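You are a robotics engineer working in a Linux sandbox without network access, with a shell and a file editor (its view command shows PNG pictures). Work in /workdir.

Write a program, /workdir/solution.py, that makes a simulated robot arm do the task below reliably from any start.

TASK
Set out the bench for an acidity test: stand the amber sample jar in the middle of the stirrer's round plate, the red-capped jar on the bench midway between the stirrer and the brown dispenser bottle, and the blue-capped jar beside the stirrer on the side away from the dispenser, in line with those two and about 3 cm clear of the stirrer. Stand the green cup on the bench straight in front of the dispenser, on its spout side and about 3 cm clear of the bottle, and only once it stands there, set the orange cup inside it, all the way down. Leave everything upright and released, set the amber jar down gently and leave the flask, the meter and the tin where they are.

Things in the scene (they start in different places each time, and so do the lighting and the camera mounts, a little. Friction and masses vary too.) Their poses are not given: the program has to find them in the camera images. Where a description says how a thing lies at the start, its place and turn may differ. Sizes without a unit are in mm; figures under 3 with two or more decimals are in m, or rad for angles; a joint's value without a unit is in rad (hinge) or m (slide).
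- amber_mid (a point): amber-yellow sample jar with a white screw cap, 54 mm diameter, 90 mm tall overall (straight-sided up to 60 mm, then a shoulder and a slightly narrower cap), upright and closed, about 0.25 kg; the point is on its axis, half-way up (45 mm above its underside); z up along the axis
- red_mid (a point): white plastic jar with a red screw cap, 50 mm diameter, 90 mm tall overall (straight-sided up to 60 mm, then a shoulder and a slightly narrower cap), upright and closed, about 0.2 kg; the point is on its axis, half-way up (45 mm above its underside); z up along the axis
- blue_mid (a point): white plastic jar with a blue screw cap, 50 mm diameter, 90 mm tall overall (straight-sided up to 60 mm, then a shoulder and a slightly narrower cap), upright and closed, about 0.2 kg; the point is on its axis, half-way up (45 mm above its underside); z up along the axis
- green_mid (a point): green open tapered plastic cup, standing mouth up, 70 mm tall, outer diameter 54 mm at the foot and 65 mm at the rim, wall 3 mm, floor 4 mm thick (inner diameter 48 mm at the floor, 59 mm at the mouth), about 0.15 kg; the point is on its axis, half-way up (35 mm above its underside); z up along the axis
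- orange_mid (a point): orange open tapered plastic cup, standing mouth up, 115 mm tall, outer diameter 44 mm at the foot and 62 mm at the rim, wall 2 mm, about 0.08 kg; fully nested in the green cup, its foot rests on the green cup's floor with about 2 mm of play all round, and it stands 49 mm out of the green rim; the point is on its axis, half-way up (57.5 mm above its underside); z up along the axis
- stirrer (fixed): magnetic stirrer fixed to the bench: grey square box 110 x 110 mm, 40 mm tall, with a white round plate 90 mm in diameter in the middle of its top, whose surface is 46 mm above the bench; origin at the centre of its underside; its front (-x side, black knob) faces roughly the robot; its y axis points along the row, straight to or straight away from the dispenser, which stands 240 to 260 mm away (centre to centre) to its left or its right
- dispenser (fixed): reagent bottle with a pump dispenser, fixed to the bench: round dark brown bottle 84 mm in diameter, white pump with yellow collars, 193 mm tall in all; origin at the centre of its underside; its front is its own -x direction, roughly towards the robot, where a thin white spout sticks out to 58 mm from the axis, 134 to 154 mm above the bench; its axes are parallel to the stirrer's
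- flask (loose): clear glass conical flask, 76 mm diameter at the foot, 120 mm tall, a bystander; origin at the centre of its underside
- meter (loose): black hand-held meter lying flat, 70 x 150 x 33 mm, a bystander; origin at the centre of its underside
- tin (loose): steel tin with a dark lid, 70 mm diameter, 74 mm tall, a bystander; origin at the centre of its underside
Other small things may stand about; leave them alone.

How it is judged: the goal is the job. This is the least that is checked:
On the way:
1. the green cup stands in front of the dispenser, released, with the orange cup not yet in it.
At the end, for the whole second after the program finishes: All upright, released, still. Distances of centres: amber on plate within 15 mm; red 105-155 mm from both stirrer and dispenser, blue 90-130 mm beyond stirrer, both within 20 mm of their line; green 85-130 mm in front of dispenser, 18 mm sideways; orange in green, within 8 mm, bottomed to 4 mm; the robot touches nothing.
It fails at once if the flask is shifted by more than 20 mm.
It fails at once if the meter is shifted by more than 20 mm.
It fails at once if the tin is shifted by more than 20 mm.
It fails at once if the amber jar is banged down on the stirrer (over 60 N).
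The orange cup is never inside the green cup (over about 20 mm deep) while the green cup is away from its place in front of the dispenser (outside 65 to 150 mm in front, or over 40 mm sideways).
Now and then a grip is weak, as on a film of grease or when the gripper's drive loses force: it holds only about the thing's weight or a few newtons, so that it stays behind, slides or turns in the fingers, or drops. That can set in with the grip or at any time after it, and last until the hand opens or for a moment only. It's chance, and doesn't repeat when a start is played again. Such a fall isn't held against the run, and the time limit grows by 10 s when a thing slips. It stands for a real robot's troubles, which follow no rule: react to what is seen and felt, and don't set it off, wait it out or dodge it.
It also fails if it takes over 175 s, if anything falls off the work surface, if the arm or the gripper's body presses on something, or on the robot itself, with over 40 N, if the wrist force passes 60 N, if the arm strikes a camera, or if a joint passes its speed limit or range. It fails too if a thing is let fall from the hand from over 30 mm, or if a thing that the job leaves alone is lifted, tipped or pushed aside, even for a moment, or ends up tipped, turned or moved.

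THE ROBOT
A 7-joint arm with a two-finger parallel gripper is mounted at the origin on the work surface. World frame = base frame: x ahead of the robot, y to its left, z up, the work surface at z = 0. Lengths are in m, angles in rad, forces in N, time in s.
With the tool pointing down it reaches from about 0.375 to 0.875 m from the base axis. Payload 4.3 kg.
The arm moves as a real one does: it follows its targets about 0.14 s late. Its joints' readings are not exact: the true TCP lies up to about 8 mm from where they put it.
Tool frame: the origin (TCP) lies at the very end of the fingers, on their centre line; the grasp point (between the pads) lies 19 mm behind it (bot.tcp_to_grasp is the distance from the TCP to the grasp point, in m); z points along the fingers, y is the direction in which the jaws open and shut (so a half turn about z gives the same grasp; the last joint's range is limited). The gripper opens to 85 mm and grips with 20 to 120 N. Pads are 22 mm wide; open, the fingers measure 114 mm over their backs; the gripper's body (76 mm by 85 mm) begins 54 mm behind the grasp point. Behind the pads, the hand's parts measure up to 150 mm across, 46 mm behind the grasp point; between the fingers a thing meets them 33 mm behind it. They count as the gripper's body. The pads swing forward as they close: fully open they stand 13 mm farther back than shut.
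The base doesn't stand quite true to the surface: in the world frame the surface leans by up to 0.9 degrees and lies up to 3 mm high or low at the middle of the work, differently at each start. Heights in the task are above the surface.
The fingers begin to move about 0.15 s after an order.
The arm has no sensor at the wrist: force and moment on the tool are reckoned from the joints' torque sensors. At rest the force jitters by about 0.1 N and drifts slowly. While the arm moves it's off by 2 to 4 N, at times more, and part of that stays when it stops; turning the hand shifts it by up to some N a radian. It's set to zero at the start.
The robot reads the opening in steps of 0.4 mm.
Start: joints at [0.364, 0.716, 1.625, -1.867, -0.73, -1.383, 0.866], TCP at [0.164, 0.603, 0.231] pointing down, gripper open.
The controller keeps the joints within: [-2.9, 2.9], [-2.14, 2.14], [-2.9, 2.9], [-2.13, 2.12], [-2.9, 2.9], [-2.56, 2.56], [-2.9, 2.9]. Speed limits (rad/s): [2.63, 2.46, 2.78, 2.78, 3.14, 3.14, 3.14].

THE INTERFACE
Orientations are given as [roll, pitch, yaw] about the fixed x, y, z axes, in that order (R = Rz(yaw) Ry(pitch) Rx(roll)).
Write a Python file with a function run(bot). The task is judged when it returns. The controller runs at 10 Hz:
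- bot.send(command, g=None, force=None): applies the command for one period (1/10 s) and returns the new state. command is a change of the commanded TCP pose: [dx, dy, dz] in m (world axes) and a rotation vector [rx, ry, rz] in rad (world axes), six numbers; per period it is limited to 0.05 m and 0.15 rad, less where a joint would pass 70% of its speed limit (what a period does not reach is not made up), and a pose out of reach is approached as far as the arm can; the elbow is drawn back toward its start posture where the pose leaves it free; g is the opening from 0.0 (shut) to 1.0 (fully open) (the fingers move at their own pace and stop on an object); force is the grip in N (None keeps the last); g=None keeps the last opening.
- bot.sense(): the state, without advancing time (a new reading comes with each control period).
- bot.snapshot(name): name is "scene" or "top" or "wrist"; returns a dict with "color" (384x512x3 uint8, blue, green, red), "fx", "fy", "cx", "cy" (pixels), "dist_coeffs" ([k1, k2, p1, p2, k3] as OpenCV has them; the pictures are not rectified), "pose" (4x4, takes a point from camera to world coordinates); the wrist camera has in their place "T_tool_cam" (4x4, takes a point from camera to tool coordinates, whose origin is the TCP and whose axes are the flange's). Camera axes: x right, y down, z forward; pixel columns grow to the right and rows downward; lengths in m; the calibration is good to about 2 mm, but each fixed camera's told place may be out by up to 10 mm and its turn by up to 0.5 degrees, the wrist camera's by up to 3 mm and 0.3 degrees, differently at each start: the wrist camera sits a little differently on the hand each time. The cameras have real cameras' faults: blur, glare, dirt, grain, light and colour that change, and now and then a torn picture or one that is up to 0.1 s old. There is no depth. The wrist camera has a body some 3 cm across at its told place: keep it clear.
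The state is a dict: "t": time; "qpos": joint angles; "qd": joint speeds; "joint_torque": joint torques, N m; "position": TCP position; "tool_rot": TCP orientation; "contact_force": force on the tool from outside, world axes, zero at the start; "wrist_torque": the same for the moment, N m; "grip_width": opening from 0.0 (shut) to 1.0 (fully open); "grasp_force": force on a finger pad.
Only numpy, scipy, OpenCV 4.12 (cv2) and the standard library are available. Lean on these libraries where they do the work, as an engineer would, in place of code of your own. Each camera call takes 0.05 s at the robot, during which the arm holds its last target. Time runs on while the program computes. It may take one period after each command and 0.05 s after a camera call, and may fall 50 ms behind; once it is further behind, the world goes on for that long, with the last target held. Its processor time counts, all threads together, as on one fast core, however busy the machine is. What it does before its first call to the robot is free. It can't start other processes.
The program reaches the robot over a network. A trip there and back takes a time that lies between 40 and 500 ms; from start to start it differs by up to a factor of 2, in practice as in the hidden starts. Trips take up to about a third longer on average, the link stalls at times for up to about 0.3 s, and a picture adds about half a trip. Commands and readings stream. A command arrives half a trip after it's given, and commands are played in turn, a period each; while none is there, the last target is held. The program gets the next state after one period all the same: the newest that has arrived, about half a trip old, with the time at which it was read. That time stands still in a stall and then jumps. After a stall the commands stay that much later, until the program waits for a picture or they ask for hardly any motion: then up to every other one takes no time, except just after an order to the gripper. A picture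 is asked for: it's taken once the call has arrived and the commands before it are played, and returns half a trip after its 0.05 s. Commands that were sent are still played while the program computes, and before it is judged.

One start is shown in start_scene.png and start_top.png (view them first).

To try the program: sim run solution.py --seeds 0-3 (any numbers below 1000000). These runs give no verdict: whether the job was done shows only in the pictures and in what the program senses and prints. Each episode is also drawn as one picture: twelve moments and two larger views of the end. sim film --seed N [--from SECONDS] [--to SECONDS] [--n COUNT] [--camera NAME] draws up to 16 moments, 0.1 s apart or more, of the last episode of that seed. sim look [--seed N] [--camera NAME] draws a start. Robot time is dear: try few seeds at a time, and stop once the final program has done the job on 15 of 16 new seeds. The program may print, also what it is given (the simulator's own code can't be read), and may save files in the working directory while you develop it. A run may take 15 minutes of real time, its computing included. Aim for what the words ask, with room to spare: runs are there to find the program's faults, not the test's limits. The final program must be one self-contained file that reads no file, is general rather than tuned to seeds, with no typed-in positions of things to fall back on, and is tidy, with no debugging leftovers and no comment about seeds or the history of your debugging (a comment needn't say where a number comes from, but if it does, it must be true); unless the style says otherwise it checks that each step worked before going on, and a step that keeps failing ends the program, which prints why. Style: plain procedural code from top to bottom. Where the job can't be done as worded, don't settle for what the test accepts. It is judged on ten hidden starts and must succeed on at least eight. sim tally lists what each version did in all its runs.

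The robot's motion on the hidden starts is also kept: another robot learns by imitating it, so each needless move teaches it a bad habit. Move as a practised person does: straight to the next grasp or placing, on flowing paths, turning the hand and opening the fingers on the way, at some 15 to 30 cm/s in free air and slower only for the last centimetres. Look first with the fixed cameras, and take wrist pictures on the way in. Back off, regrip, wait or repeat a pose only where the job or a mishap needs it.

View /workdir/start_scene.png

View /workdir/start_top.png

```bash
cd /workdir; ls -la; sim --help; nproc; python3 -c "import cv2,scipy,numpy,sys;print(sys.version,cv2.__version__,scipy.__version__,numpy.__version__)"
```

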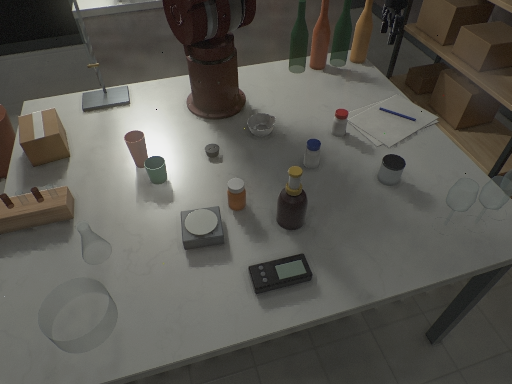

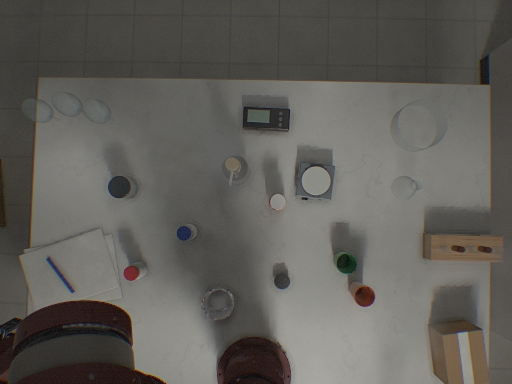

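```text
total 492
drwxr-xr-x  3 agent agent   4096 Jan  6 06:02 .
drwxr-xr-x 23 root  root    4096 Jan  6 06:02 ..
drwxr-xr-x  2 agent agent   4096 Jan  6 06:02 pics
-rw-r--r--  1 agent agent 240689 Jan  1  1970 start_scene.png
-rw-r--r--  1 agent agent 246127 Jan  1  1970 start_top.png
usage: sim [-h] {run,look,film,tally} ...

positional arguments:
  {run,look,film,tally}

options:
  -h, --help            show this help message and exit
4
3.13.15 (main, Aug  5 2026, 12:25:43) [GCC 15.3.0] 4.12.0 1.16.1 2.3.5
```

```bash
cd /workdir; for c in run look film tally; do sim $c --help; done; ls pics; sim tally
```

```text
usage: sim run [-h] [--seeds SEEDS] [--film] program

positional arguments:
  program

options:
  -h, --help     show this help message and exit
  --seeds SEEDS
  --film
usage: sim look [-h] [--seed SEED] [--camera CAMERA]

options:
  -h, --help       show this help message and exit
  --seed SEED
  --camera CAMERA
usage: sim film [-h] [--seed SEED] [--from START] [--to STOP] [--n N]
                [--camera CAMERA]

options:
  -h, --help       show this help message and exit
  --seed SEED
  --from START
  --to STOP
  --n N
  --camera CAMERA
usage: sim tally [-h] [program]

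positional arguments:
  program

options:
  -h, --help  show this help message and exit
no runs yet
```

```bash
cd /workdir; for s in 0 1 2 3; do time sim look --seed $s; done; sim look --seed 0 --camera wrist; ls -la pics
```

```text
picture: /workdir/pics/look_1.png
picture: /workdir/pics/look_2.png
picture: /workdir/pics/look_3.png
picture: /workdir/pics/look_4.png
picture: /workdir/pics/look_5.png
total 1208
drwxr-xr-x 2 agent agent   4096 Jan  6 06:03 .
drwxr-xr-x 3 agent agent   4096 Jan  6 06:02 ..
-rw-r--r-- 1 agent agent 326808 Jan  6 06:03 look_1.png
-rw-r--r-- 1 agent agent 242179 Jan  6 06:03 look_2.png
-rw-r--r-- 1 agent agent 239710 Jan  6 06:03 look_3.png
-rw-r--r-- 1 agent agent 240256 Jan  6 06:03 look_4.png
-rw-r--r-- 1 agent agent 169488 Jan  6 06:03 look_5.png

real	0m15.368s
user	0m0.045s
sys	0m0.005s

real	0m10.190s
user	0m0.031s
sys	0m0.019s

real	0m6.084s
user	0m0.043s
sys	0m0.036s

real	0m4.859s
user	0m0.054s
sys	0m0.013s
```

```bash
cd /workdir; python3 -c "
import cv2,numpy as np
I=[cv2.imread(f'pics/look_{i}.png') for i in range(1,6)]
print([i.shape for i in I])
cv2.imwrite('/tmp/a.png',np.vstack([np.hstack(I[0:3]),np.hstack(I[3:5]+[I[4]*0])]))"
```

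View /tmp/a.png

```text
[(384, 512, 3), (384, 512, 3), (384, 512, 3), (384, 512, 3), (384, 512, 3)]
```

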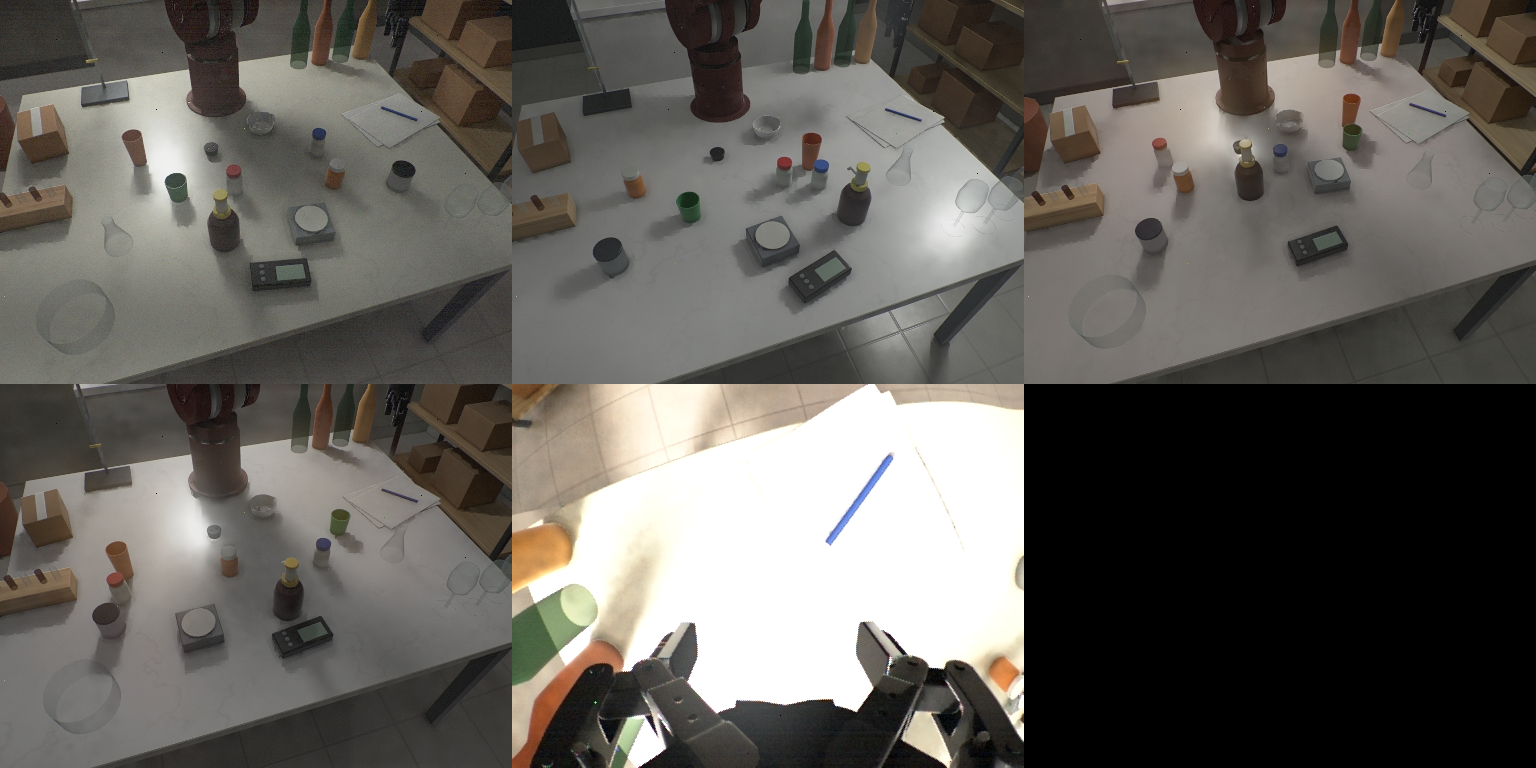

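```bash
cd /workdir; mkdir -p data dev; cat > dev/probe0.py <<'E'
import numpy as np, pickle, time, os
def run(bot):
    s=bot.sense(); print(s, bot.tcp_to_grasp, [a for a in dir(bot) if not a.startswith('_')])
    out={'state':s}
    for k in range(2):
      for n in ('top','scene','wrist'):
        d=bot.snapshot(n); out[n+str(k)]=d
        print(n, bot.sense()['t'])
        if k==0: print({a:b for a,b in d.items() if a!='color'})
    pickle.dump(out,open('/workdir/data/p0_%d.pkl'%int(time.time()*1000),'wb'))
E
time sim run dev/probe0.py --seeds 0-1; ls data pics
```

```text
seed 0: ran (2.29 s)
  peaks (forces smoothed over 0.04 s; joint_speed as a share of its limit): {'wrist_N': 0.04, 'joint_speed': 0.0}
  printed:
    {'t': 0.0, 'qpos': array([ 0.36358466,  0.71620516,  1.62435447, -1.86707191, -0.72986233,
           -1.3833503 ,  0.86593889]), 'qd': array([-6.76567121e-04,  7.90374758e-05, -3.81740044e-04,  1.70546793e-05,
            1.04793048e-04, -8.45473634e-05,  5.85100099e-05]), 'joint_torque': array([-5.81225523e-01, -1.15067919e+02,  2.07565965e+01,  2.35894043e+01,
           -1.62955993e+00, -5.83989992e-02,  4.29933225e-03]), 'position': array([0.16415219, 0.60283343, 0.23092411]), 'tool_rot': array([-3.14133363e+00,  7.15650197e-04,  1.30497933e+00]), 'contact_force': array([0., 0., 0.]), 'wrist_torque': array([-0.00310062, -0.00200559, -0.00466382]), 'grasp_force': 0.0, 'grip_width': 1.001639344262295} 0.0187 ['IKError', 'send', 'sense', 'snapshot', 'tcp_to_grasp']
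    top 0.1083
    {'fx': 370.49066666666664, 'fy': 370.3306666666667, 'cx': 255.6653333333333, 'cy': 195.94799999999998, 'dist_coeffs': array([-7.390e-03, -5.318e-02, -5.800e-04,  2.000e-05,  3.621e-02]), 'pose': array([[-0.01019784, -0.99751795,  0.06967032,  0.50516404],
           [-0.99992694,  0.01062505,  0.00576412, -0.02498644],
           [-0.00649007, -0.06960645, -0.99755342,  1.20627338],
           [ 0.        ,  0.        ,  0.        ,  1.        ]])}
    scene 0.2583
    {'fx': 370.49066666666664, 'fy': 370.3306666666667, 'cx': 255.6653333333333, 'cy': 195.94799999999998, 'dist_coeffs': array([-7.390e-03, -5.318e-02, -5.800e-04,  2.000e-05,  3.621e-02]), 'pose': array([[ 0.28263402,  0.72422635, -0.6289787 ,  1.23590451],
           [ 0.95912223, -0.20363899,  0.1965088 , -0.21152631],
           [ 0.01423226, -0.65880753, -0.7521769 ,  0.86448862],
           [ 0.        ,  0.        ,  0.        ,  1.        ]])}
    wrist 0.4583
    {'fx': 274.0, 'fy': 273.728, 'cx': 255.5, 'cy': 191.5, 'dist_coeffs': array([-0.18851,  0.02   ,  0.     ,  0.     ,  0.     ]), 'T_tool_cam': array([[-6.08555616e-04, -9.62573481e-01, -2.71020155e-01,
             6.98577190e-02],
           [ 9.99999743e-01, -4.82973358e-04, -5.30064320e-04,
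            -4.81610259e-03],
           [ 3.79330343e-04, -2.71020407e-01,  9.62573527e-01,
            -1.43070438e-01],
           [ 0.00000000e+00,  0.00000000e+00,  0.00000000e+00,
             1.00000000e+00]])}
    top 0.6167
    scene 0.8083
    wrist 0.9583
seed 1: ran (2.2 s)
  peaks (forces smoothed over 0.04 s; joint_speed as a share of its limit): {'wrist_N': 0.04, 'joint_speed': 0.0}
  printed:
    {'t': 0.0, 'qpos': array([ 0.36361558,  0.71621931,  1.62432294, -1.86710076, -0.72985401,
           -1.38328458,  0.86588956]), 'qd': array([-0.0005917 ,  0.00010936,  0.00073481,  0.00047866,  0.00026972,
            0.00054902,  0.00021973]), 'joint_torque': array([-1.22178321e+00, -1.13491548e+02,  2.59523339e+01,  2.39327619e+01,
           -1.67989613e+00, -5.40321070e-02,  4.24032745e-03]), 'position': array([0.16412572, 0.60283698, 0.23090166]), 'tool_rot': array([-3.14129302e+00,  7.21002233e-04,  1.30505312e+00]), 'contact_force': array([0., 0., 0.]), 'wrist_torque': array([ 0.00460231, -0.01052986,  0.00311537]), 'grasp_force': 0.0, 'grip_width': 1.001639344262295} 0.0187 ['IKError', 'send', 'sense', 'snapshot', 'tcp_to_grasp']
    top 0.1167
    {'fx': 370.49066666666664, 'fy': 370.3306666666667, 'cx': 255.6653333333333, 'cy': 195.94799999999998, 'dist_coeffs': array([-7.390e-03, -5.318e-02, -5.800e-04,  2.000e-05,  3.621e-02]), 'pose': array([[-0.02005625, -0.9975    ,  0.0677606 ,  0.49758219],
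           [-0.9997914 ,  0.02027175,  0.00249421, -0.0018275 ],
           [-0.0038616 , -0.06769644, -0.99769849,  1.22249995],
           [ 0.        ,  0.        ,  0.        ,  1.        ]])}
    scene 0.25
    {'fx': 370.49066666666664, 'fy': 370.3306666666667, 'cx': 255.6653333333333, 'cy': 195.94799999999998, 'dist_coeffs': array([-7.390e-03, -5.318e-02, -5.800e-04,  2.000e-05,  3.621e-02]), 'pose': array([[ 0.31678654,  0.69270247, -0.64792714,  1.25034217],
           [ 0.94848667, -0.2281862 ,  0.21978191, -0.22387602],
           [ 0.00439544, -0.6841742 , -0.72930538,  0.8131786 ],
           [ 0.        ,  0.        ,  0.        ,  1.        ]])}
    wrist 0.4167
    {'fx': 274.0, 'fy': 273.728, 'cx': 255.5, 'cy': 191.5, 'dist_coeffs': array([-0.18851,  0.02   ,  0.     ,  0.     ,  0.     ]), 'T_tool_cam': array([[-6.08555616e-04, -9.62573481e-01, -2.71020155e-01,
             6.98576346e-02],
           [ 9.99999743e-01, -4.82973358e-04, -5.30064320e-04,
            -4.81459704e-03],
           [ 3.79330343e-04, -2.71020407e-01,  9.62573527e-01,
            -1.43073314e-01],
           [ 0.00000000e+00,  0.00000000e+00,  0.00000000e+00,
             1.00000000e+00]])}
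    top 0.5583
    scene 0.7167
    wrist 0.8667
2 run
data:
p0_1799215451561.pkl
p0_1799215452210.pkl

pics:
look_1.png
look_2.png
look_3.png
look_4.png
look_5.png

real	0m10.389s
user	0m0.034s
sys	0m0.012s
```

```bash
cd /workdir; sed -i '/print/d' dev/probe0.py; sed -i 's/^def run(bot):/def run(bot):\n    s=bot.sense()/' dev/probe0.py; time sim run dev/probe0.py --seeds 2-19 | grep -c ran; ls data; cat > dev/mont.py <<'E'
import glob,pickle,cv2,numpy as np
F=sorted(glob.glob('/workdir/data/p0_*'))
D=[pickle.load(open(f,'rb')) for f in F]
for n,sl in (('top',(slice(70,340),slice(80,440))),('scene',(slice(70,340),slice(80,440)))):
    for part in range(2):
        I=[cv2.resize(d[n+'0']['color'][sl],None,fx=1.4,fy=1.4,interpolation=cv2.INTER_CUBIC) for d in D[part*12:part*12+12]]
        while len(I)<12: I.append(I[0]*0)
        cv2.imwrite(f'/tmp/{n}{part}.png',np.vstack([np.hstack(I[r*4:r*4+4]) for r in range(3)]))
E
python3 dev/mont.py
```

View /tmp/top0.png

View /tmp/scene0.png

```text
18
p0_1799215451561.pkl
p0_1799215452210.pkl
p0_1799215472138.pkl
p0_1799215472140.pkl
p0_1799215475471.pkl
p0_1799215475522.pkl
p0_1799215480252.pkl
p0_1799215480784.pkl
p0_1799215483800.pkl
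p0_1799215484807.pkl
p0_1799215487974.pkl
p0_1799215488249.pkl
p0_1799215491326.pkl
p0_1799215492602.pkl
p0_1799215495356.pkl
p0_1799215496395.pkl
p0_1799215498597.pkl
p0_1799215500507.pkl
p0_1799215502337.pkl
p0_1799215502978.pkl

real	0m39.596s
user	0m0.056s
sys	0m0.015s
```

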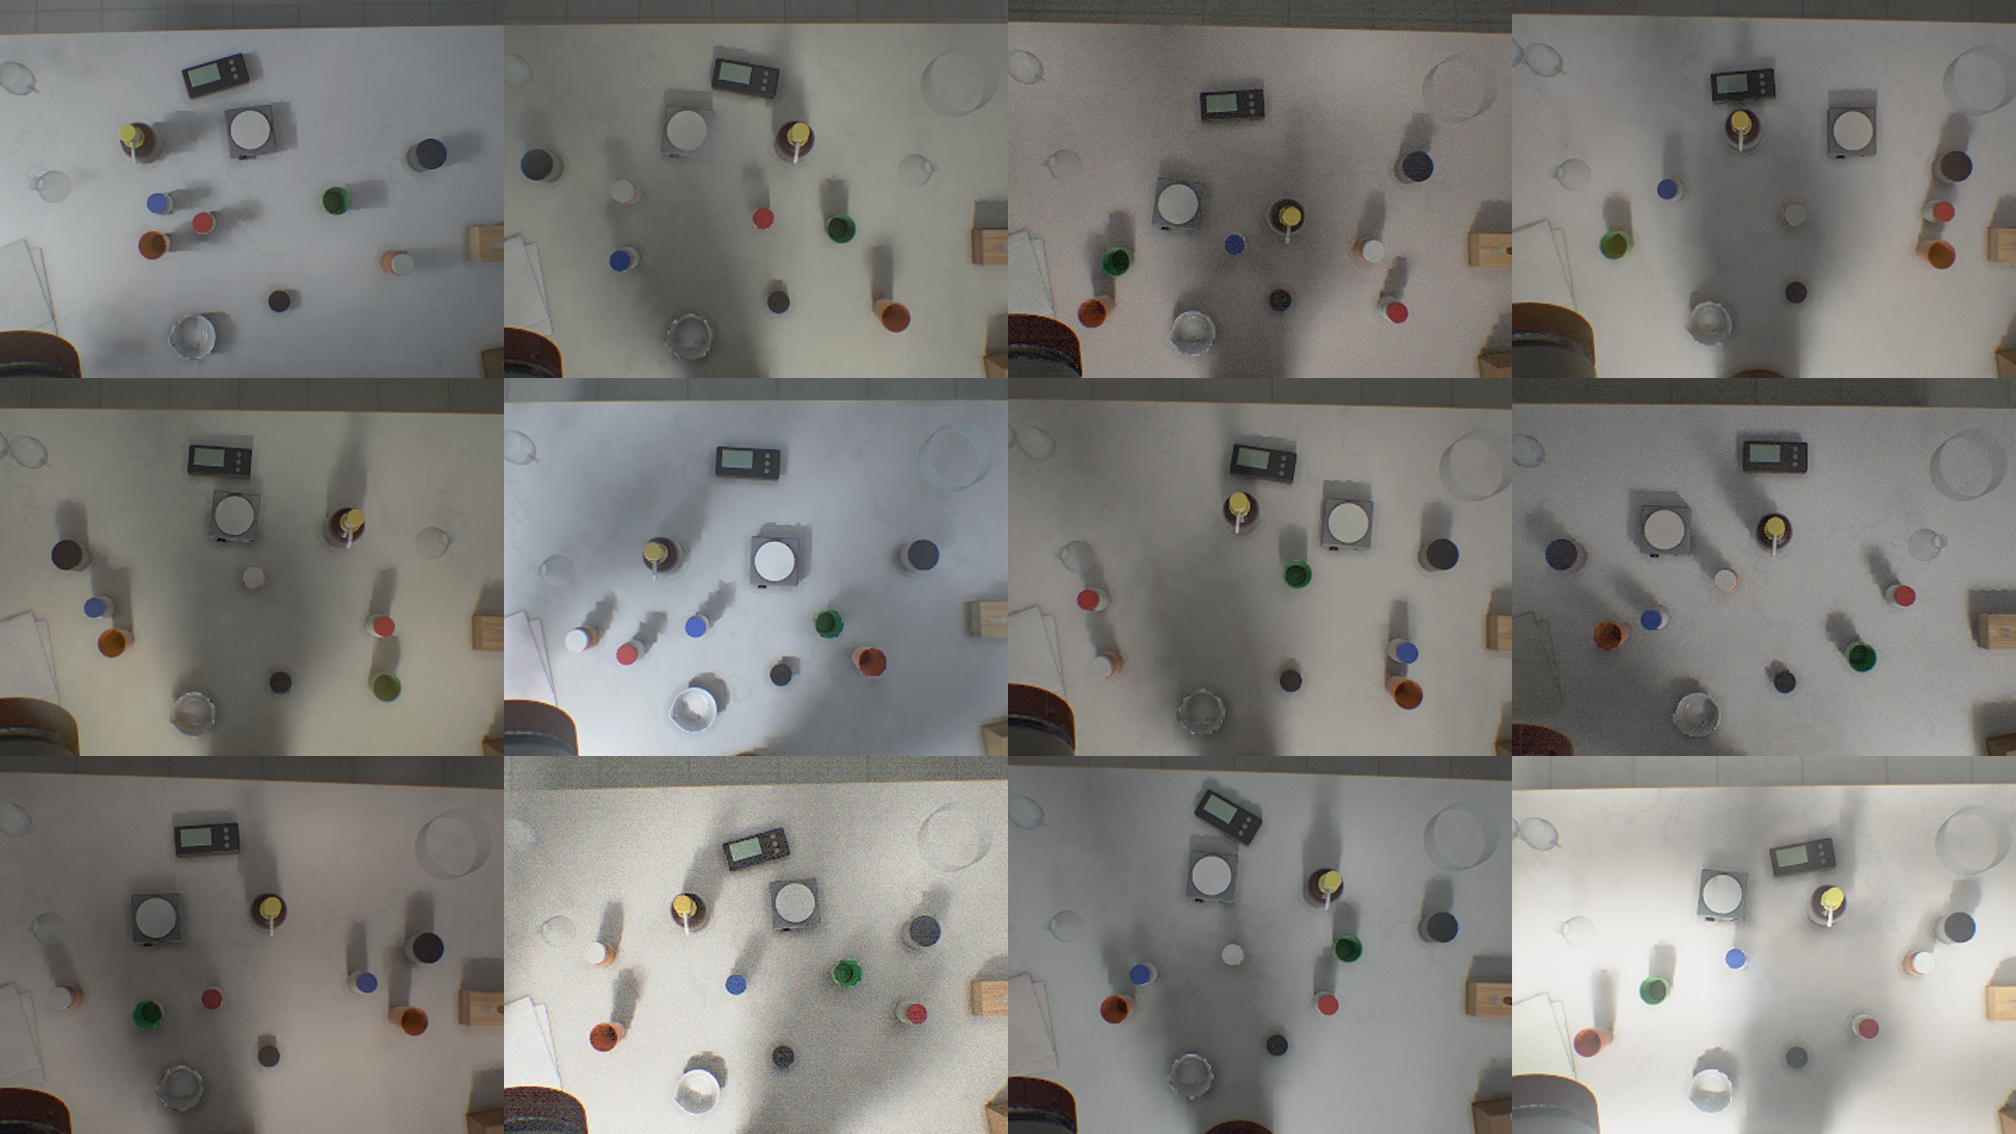

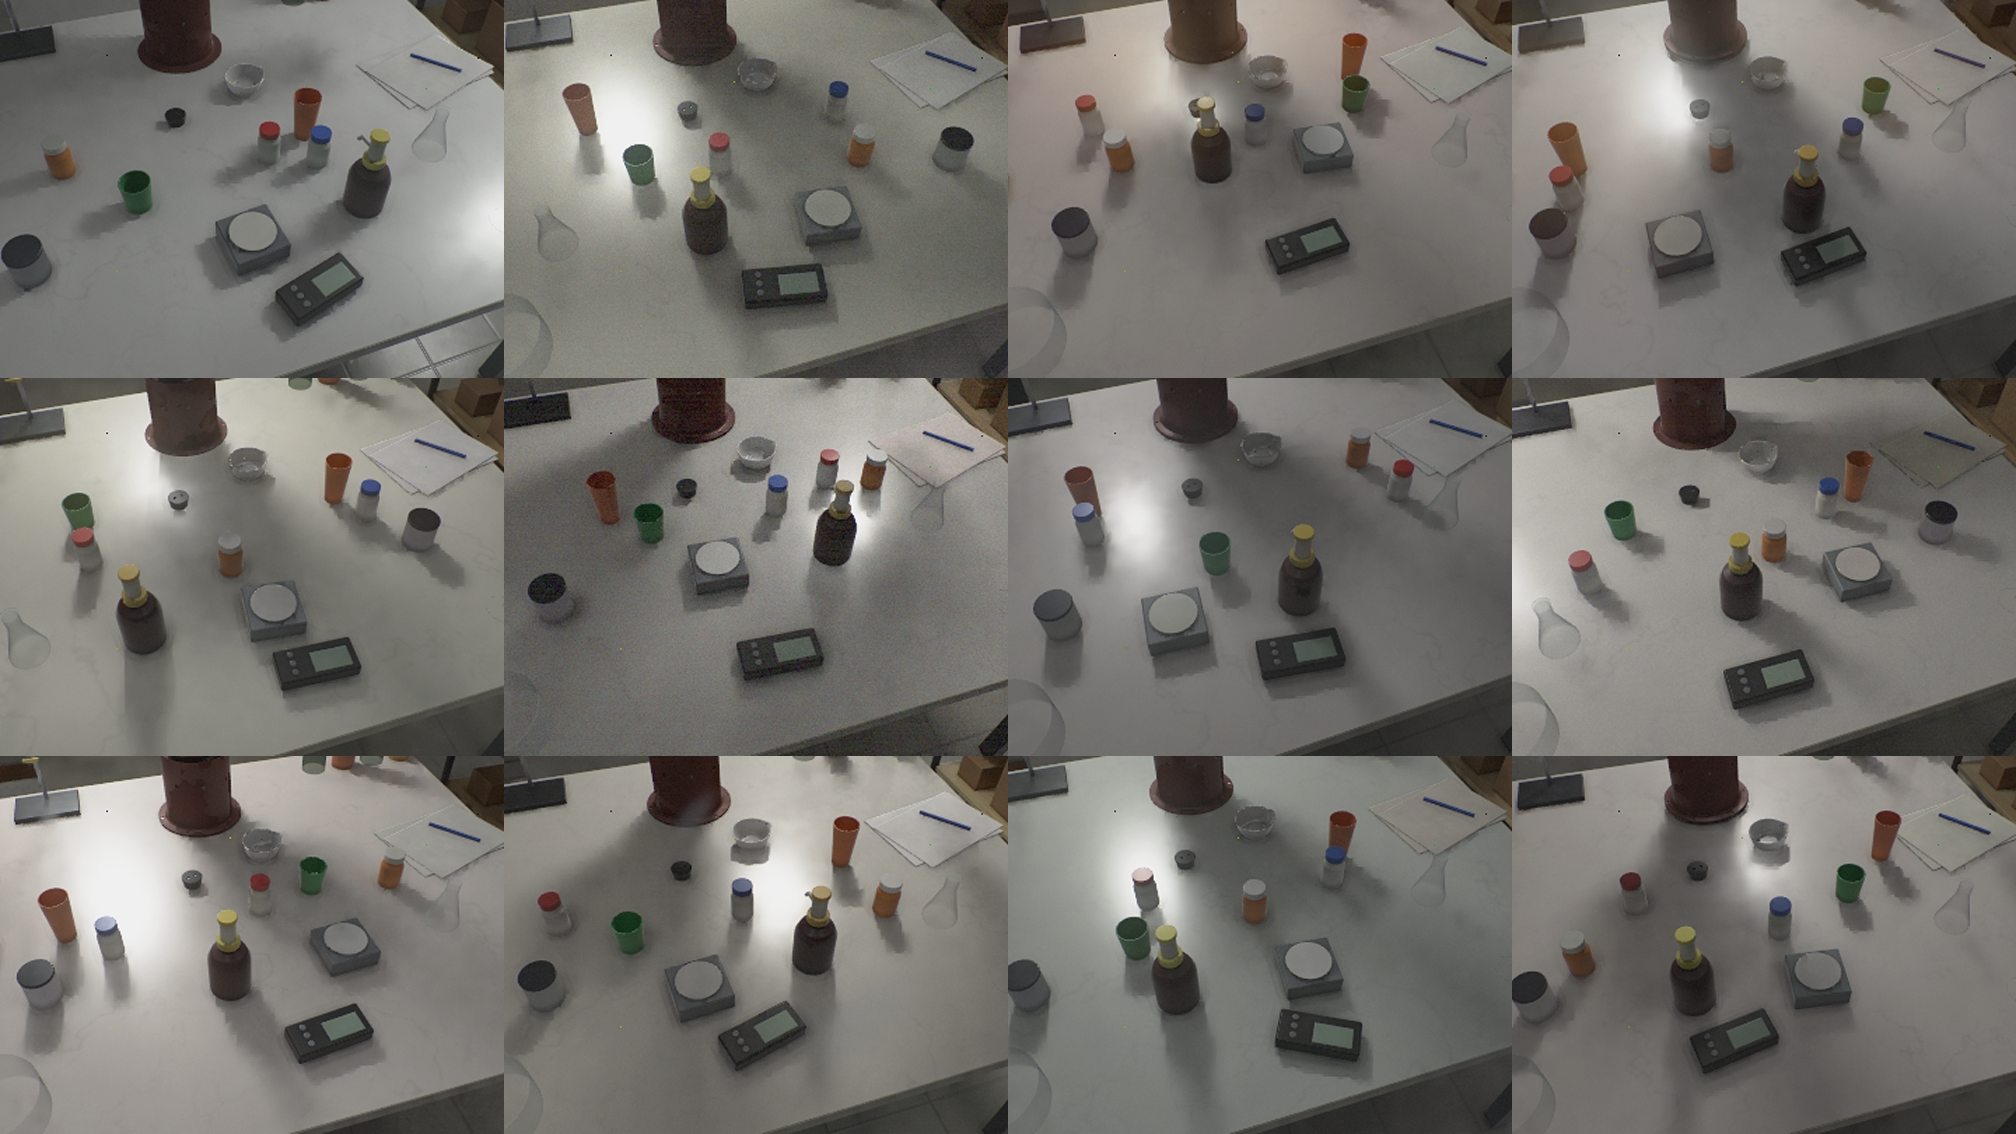

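View /tmp/top1.png

View /tmp/scene1.png

```bash
cd /workdir; python3 -c "
import glob,pickle,cv2,numpy as np
F=sorted(glob.glob('/workdir/data/p0_*'))
D=[pickle.load(open(f,'rb')) for f in F]
I=[cv2.resize(d['wrist0']['color'],None,fx=.78,fy=.78,interpolation=cv2.INTER_AREA) for d in D]
cv2.imwrite('/tmp/a.png',np.vstack([np.hstack(I[r*5:r*5+5]) for r in range(4)]))
for d in D: print(d['wrist0']['T_tool_cam'][:3,3], d['top0']['pose'][:3,3].round(3), round(d['state']['t'],2))
"
```

View /tmp/a.png

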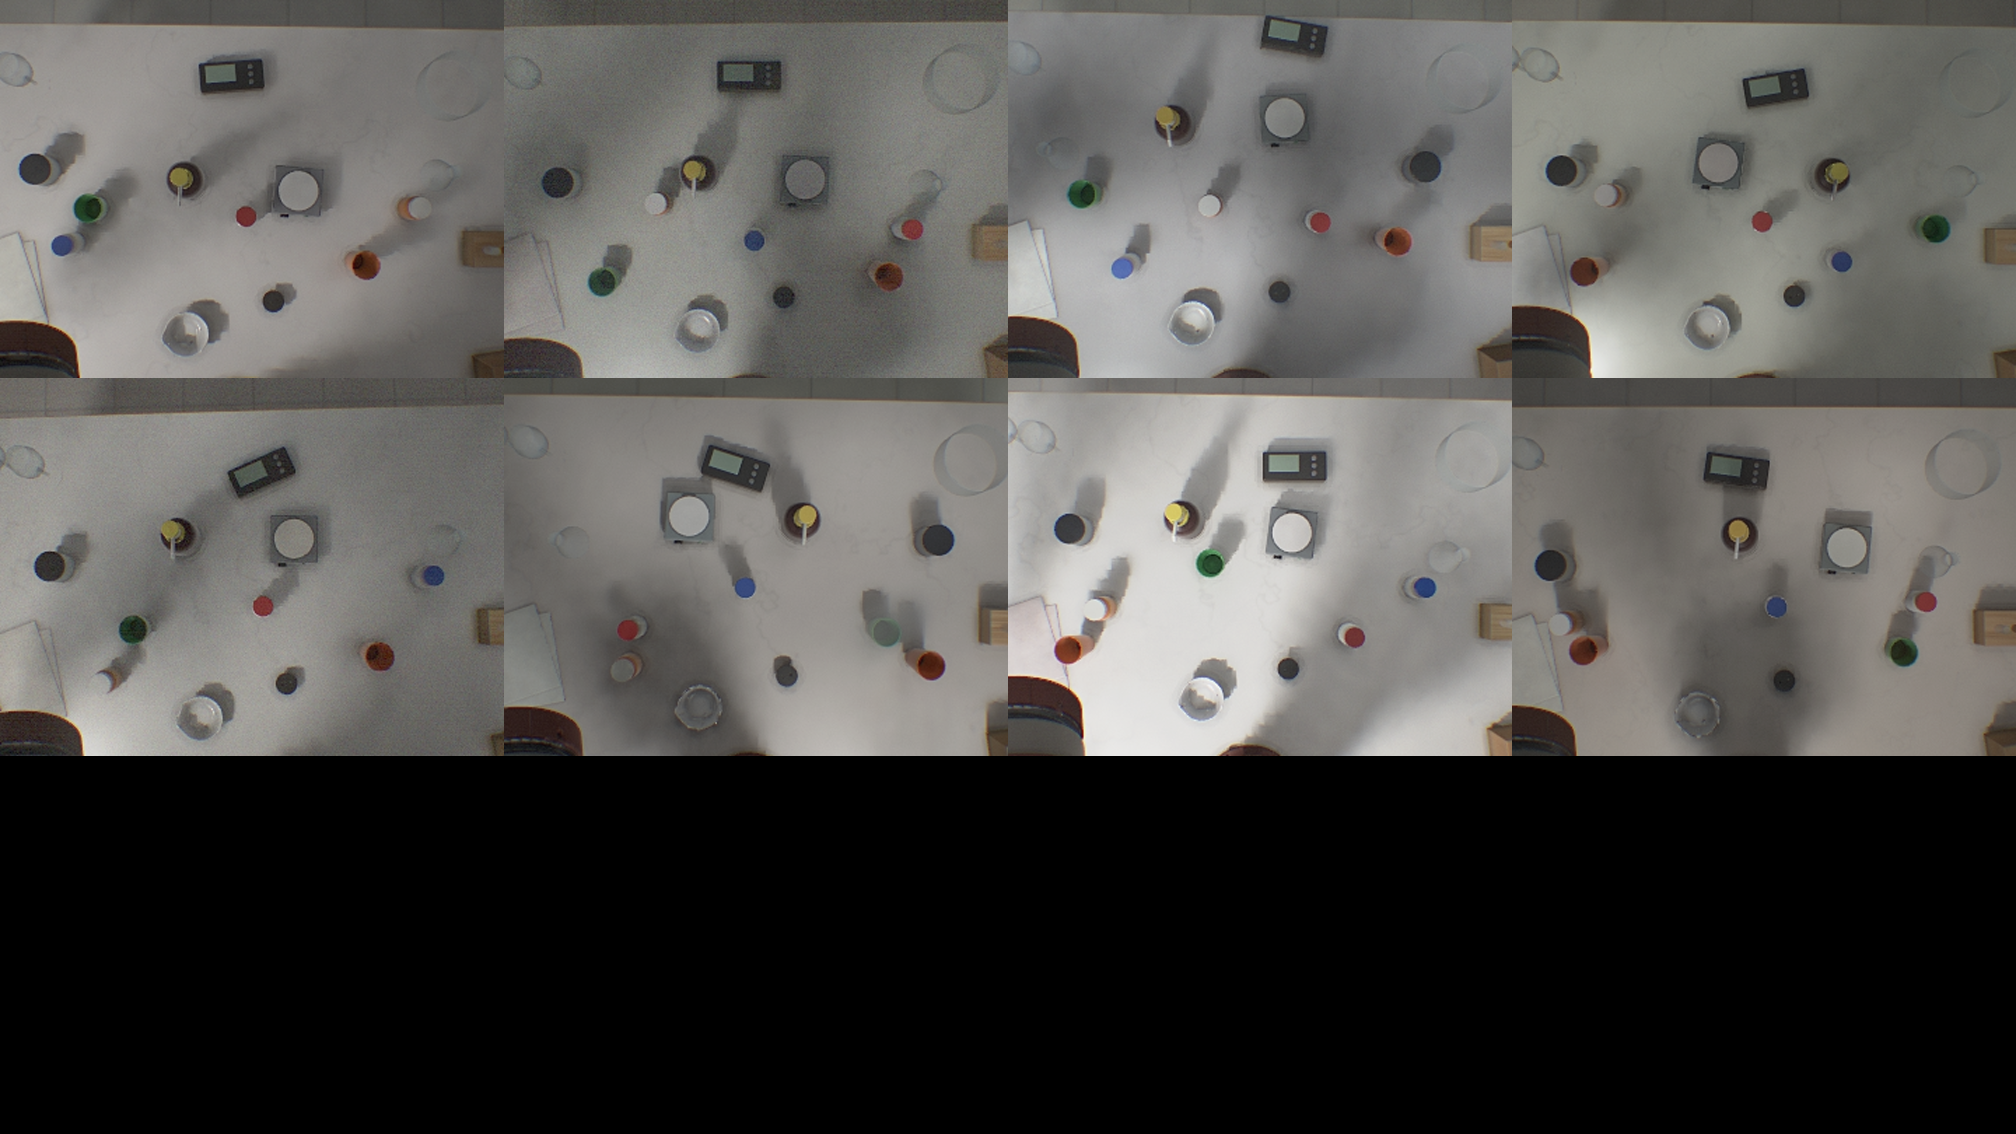

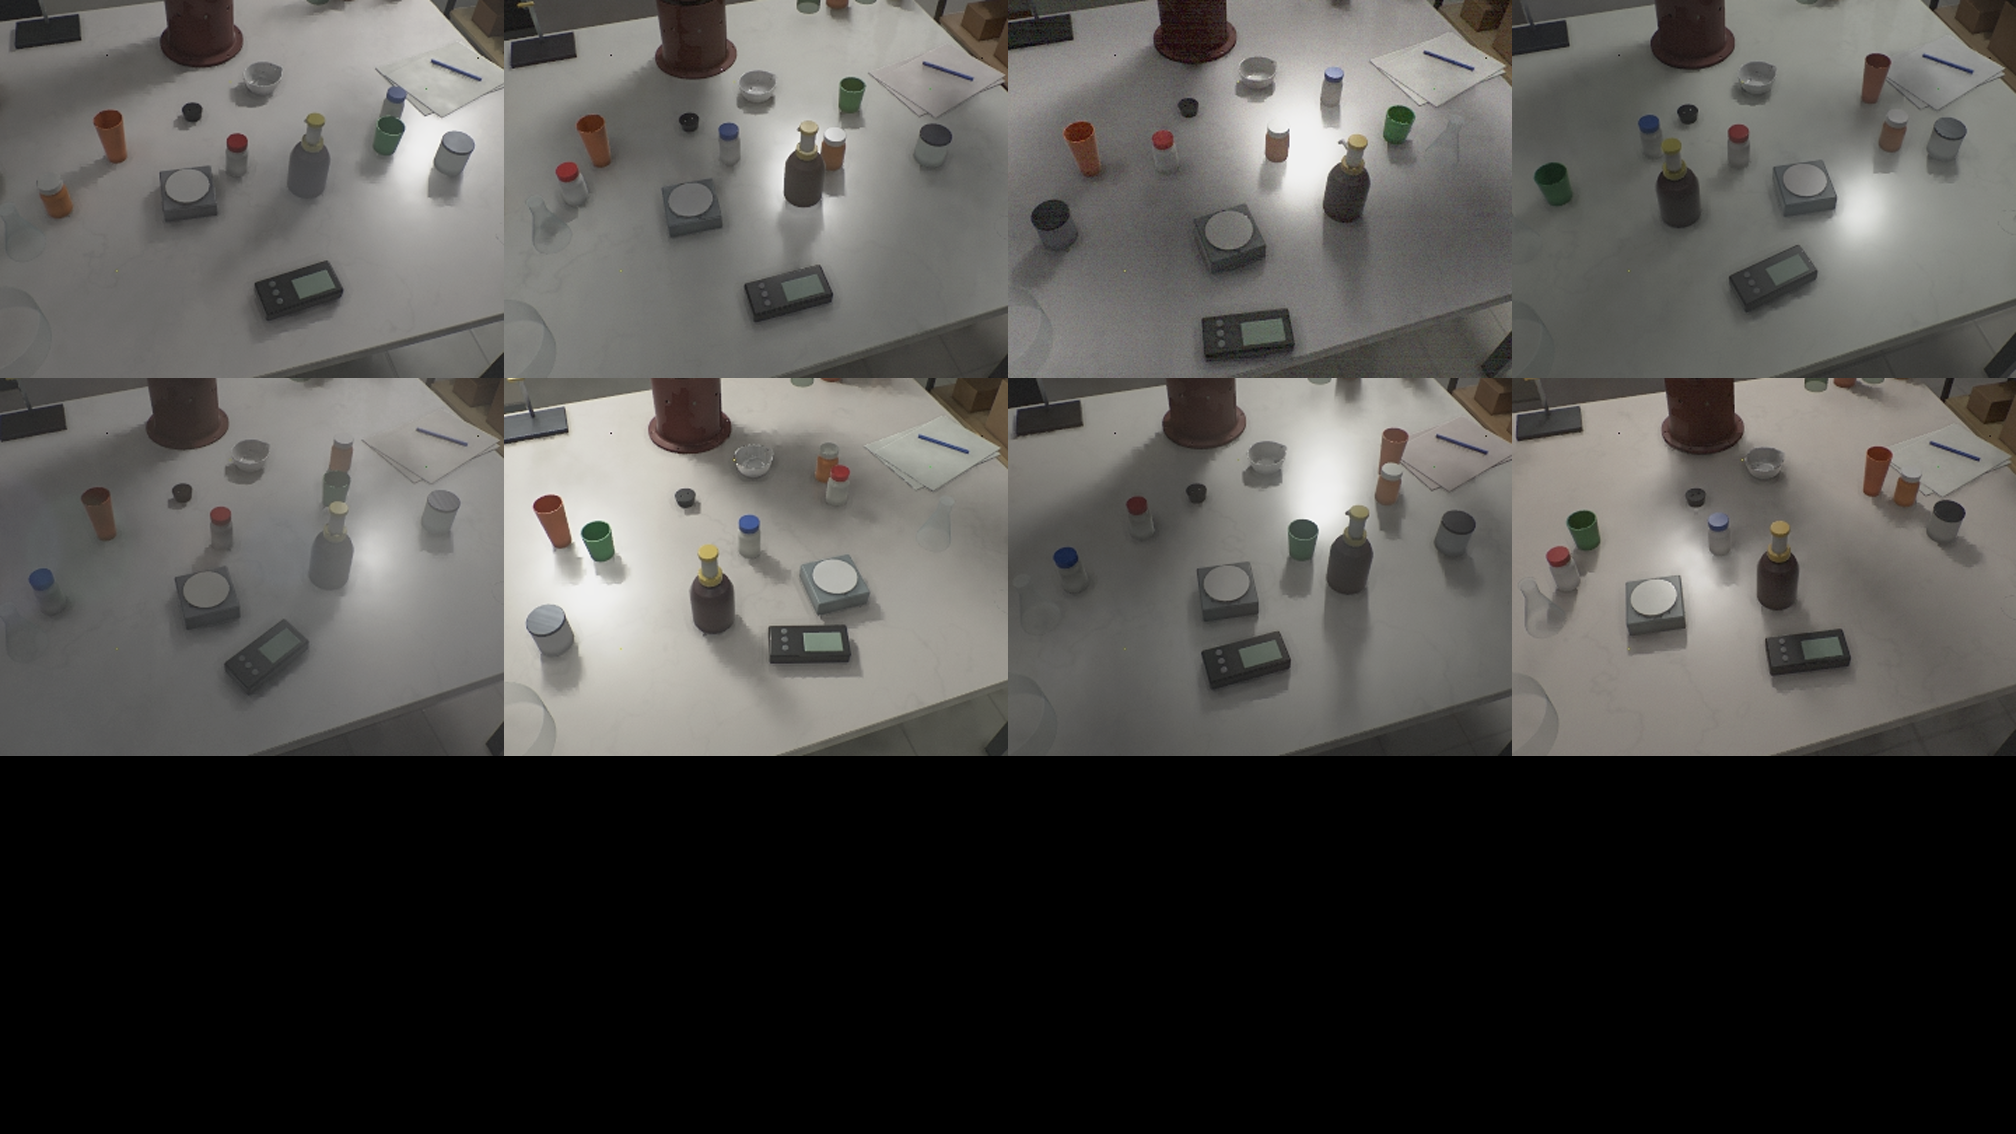

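```text
[ 0.06985763 -0.0048146  -0.14307331] [ 0.498 -0.002  1.222] 0.0
[ 0.06985772 -0.0048161  -0.14307044] [ 0.505 -0.025  1.206] 0.0
[ 0.06985531 -0.00481711 -0.14307464] [ 4.940e-01 -1.000e-03  1.231e+00] 0.0
[ 0.06985648 -0.00481668 -0.1430725 ] [ 0.492 -0.01   1.228] 0.0
[ 0.06985865 -0.00481297 -0.14307367] [ 0.495 -0.013  1.227] 0.0
[ 0.06985516 -0.00481827 -0.14307294] [ 0.495 -0.008  1.211] 0.0
[ 0.06985814 -0.00481169 -0.14307716] [ 0.47  -0.029  1.207] 0.0
[ 0.06985733 -0.00481504 -0.14307328] [ 0.533 -0.02   1.22 ] 0.0
[ 0.06985462 -0.0048173  -0.143076  ] [0.523 0.004 1.221] 0.0
[ 0.06985866 -0.00481509 -0.1430699 ] [0.51  0.004 1.228] 0.0
[ 0.06985804 -0.0048155  -0.14307072] [ 0.534 -0.023  1.235] 0.0
[ 0.06985643 -0.00481397 -0.14307739] [ 0.482 -0.006  1.231] 0.0
[ 0.06985545 -0.00481864 -0.14307157] [0.49  0.012 1.215] 0.0
[ 0.06985785 -0.00481527 -0.14307158] [ 0.529 -0.011  1.232] 0.0
[ 0.06985707 -0.00481735 -0.14306983] [0.507 0.006 1.221] 0.0
[ 0.06985418 -0.00481763 -0.14307649] [ 0.491 -0.015  1.227] 0.0
[ 0.06985556 -0.00481614 -0.14307571] [ 0.495 -0.019  1.229] 0.0
[ 0.06985459 -0.00481816 -0.14307456] [ 0.516 -0.005  1.214] 0.0
[ 0.06985478 -0.00481883 -0.14307288] [ 0.491 -0.025  1.224] 0.0
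[ 0.06985535 -0.00482032 -0.14306882] [ 0.51  -0.019  1.22 ] 0.0
```

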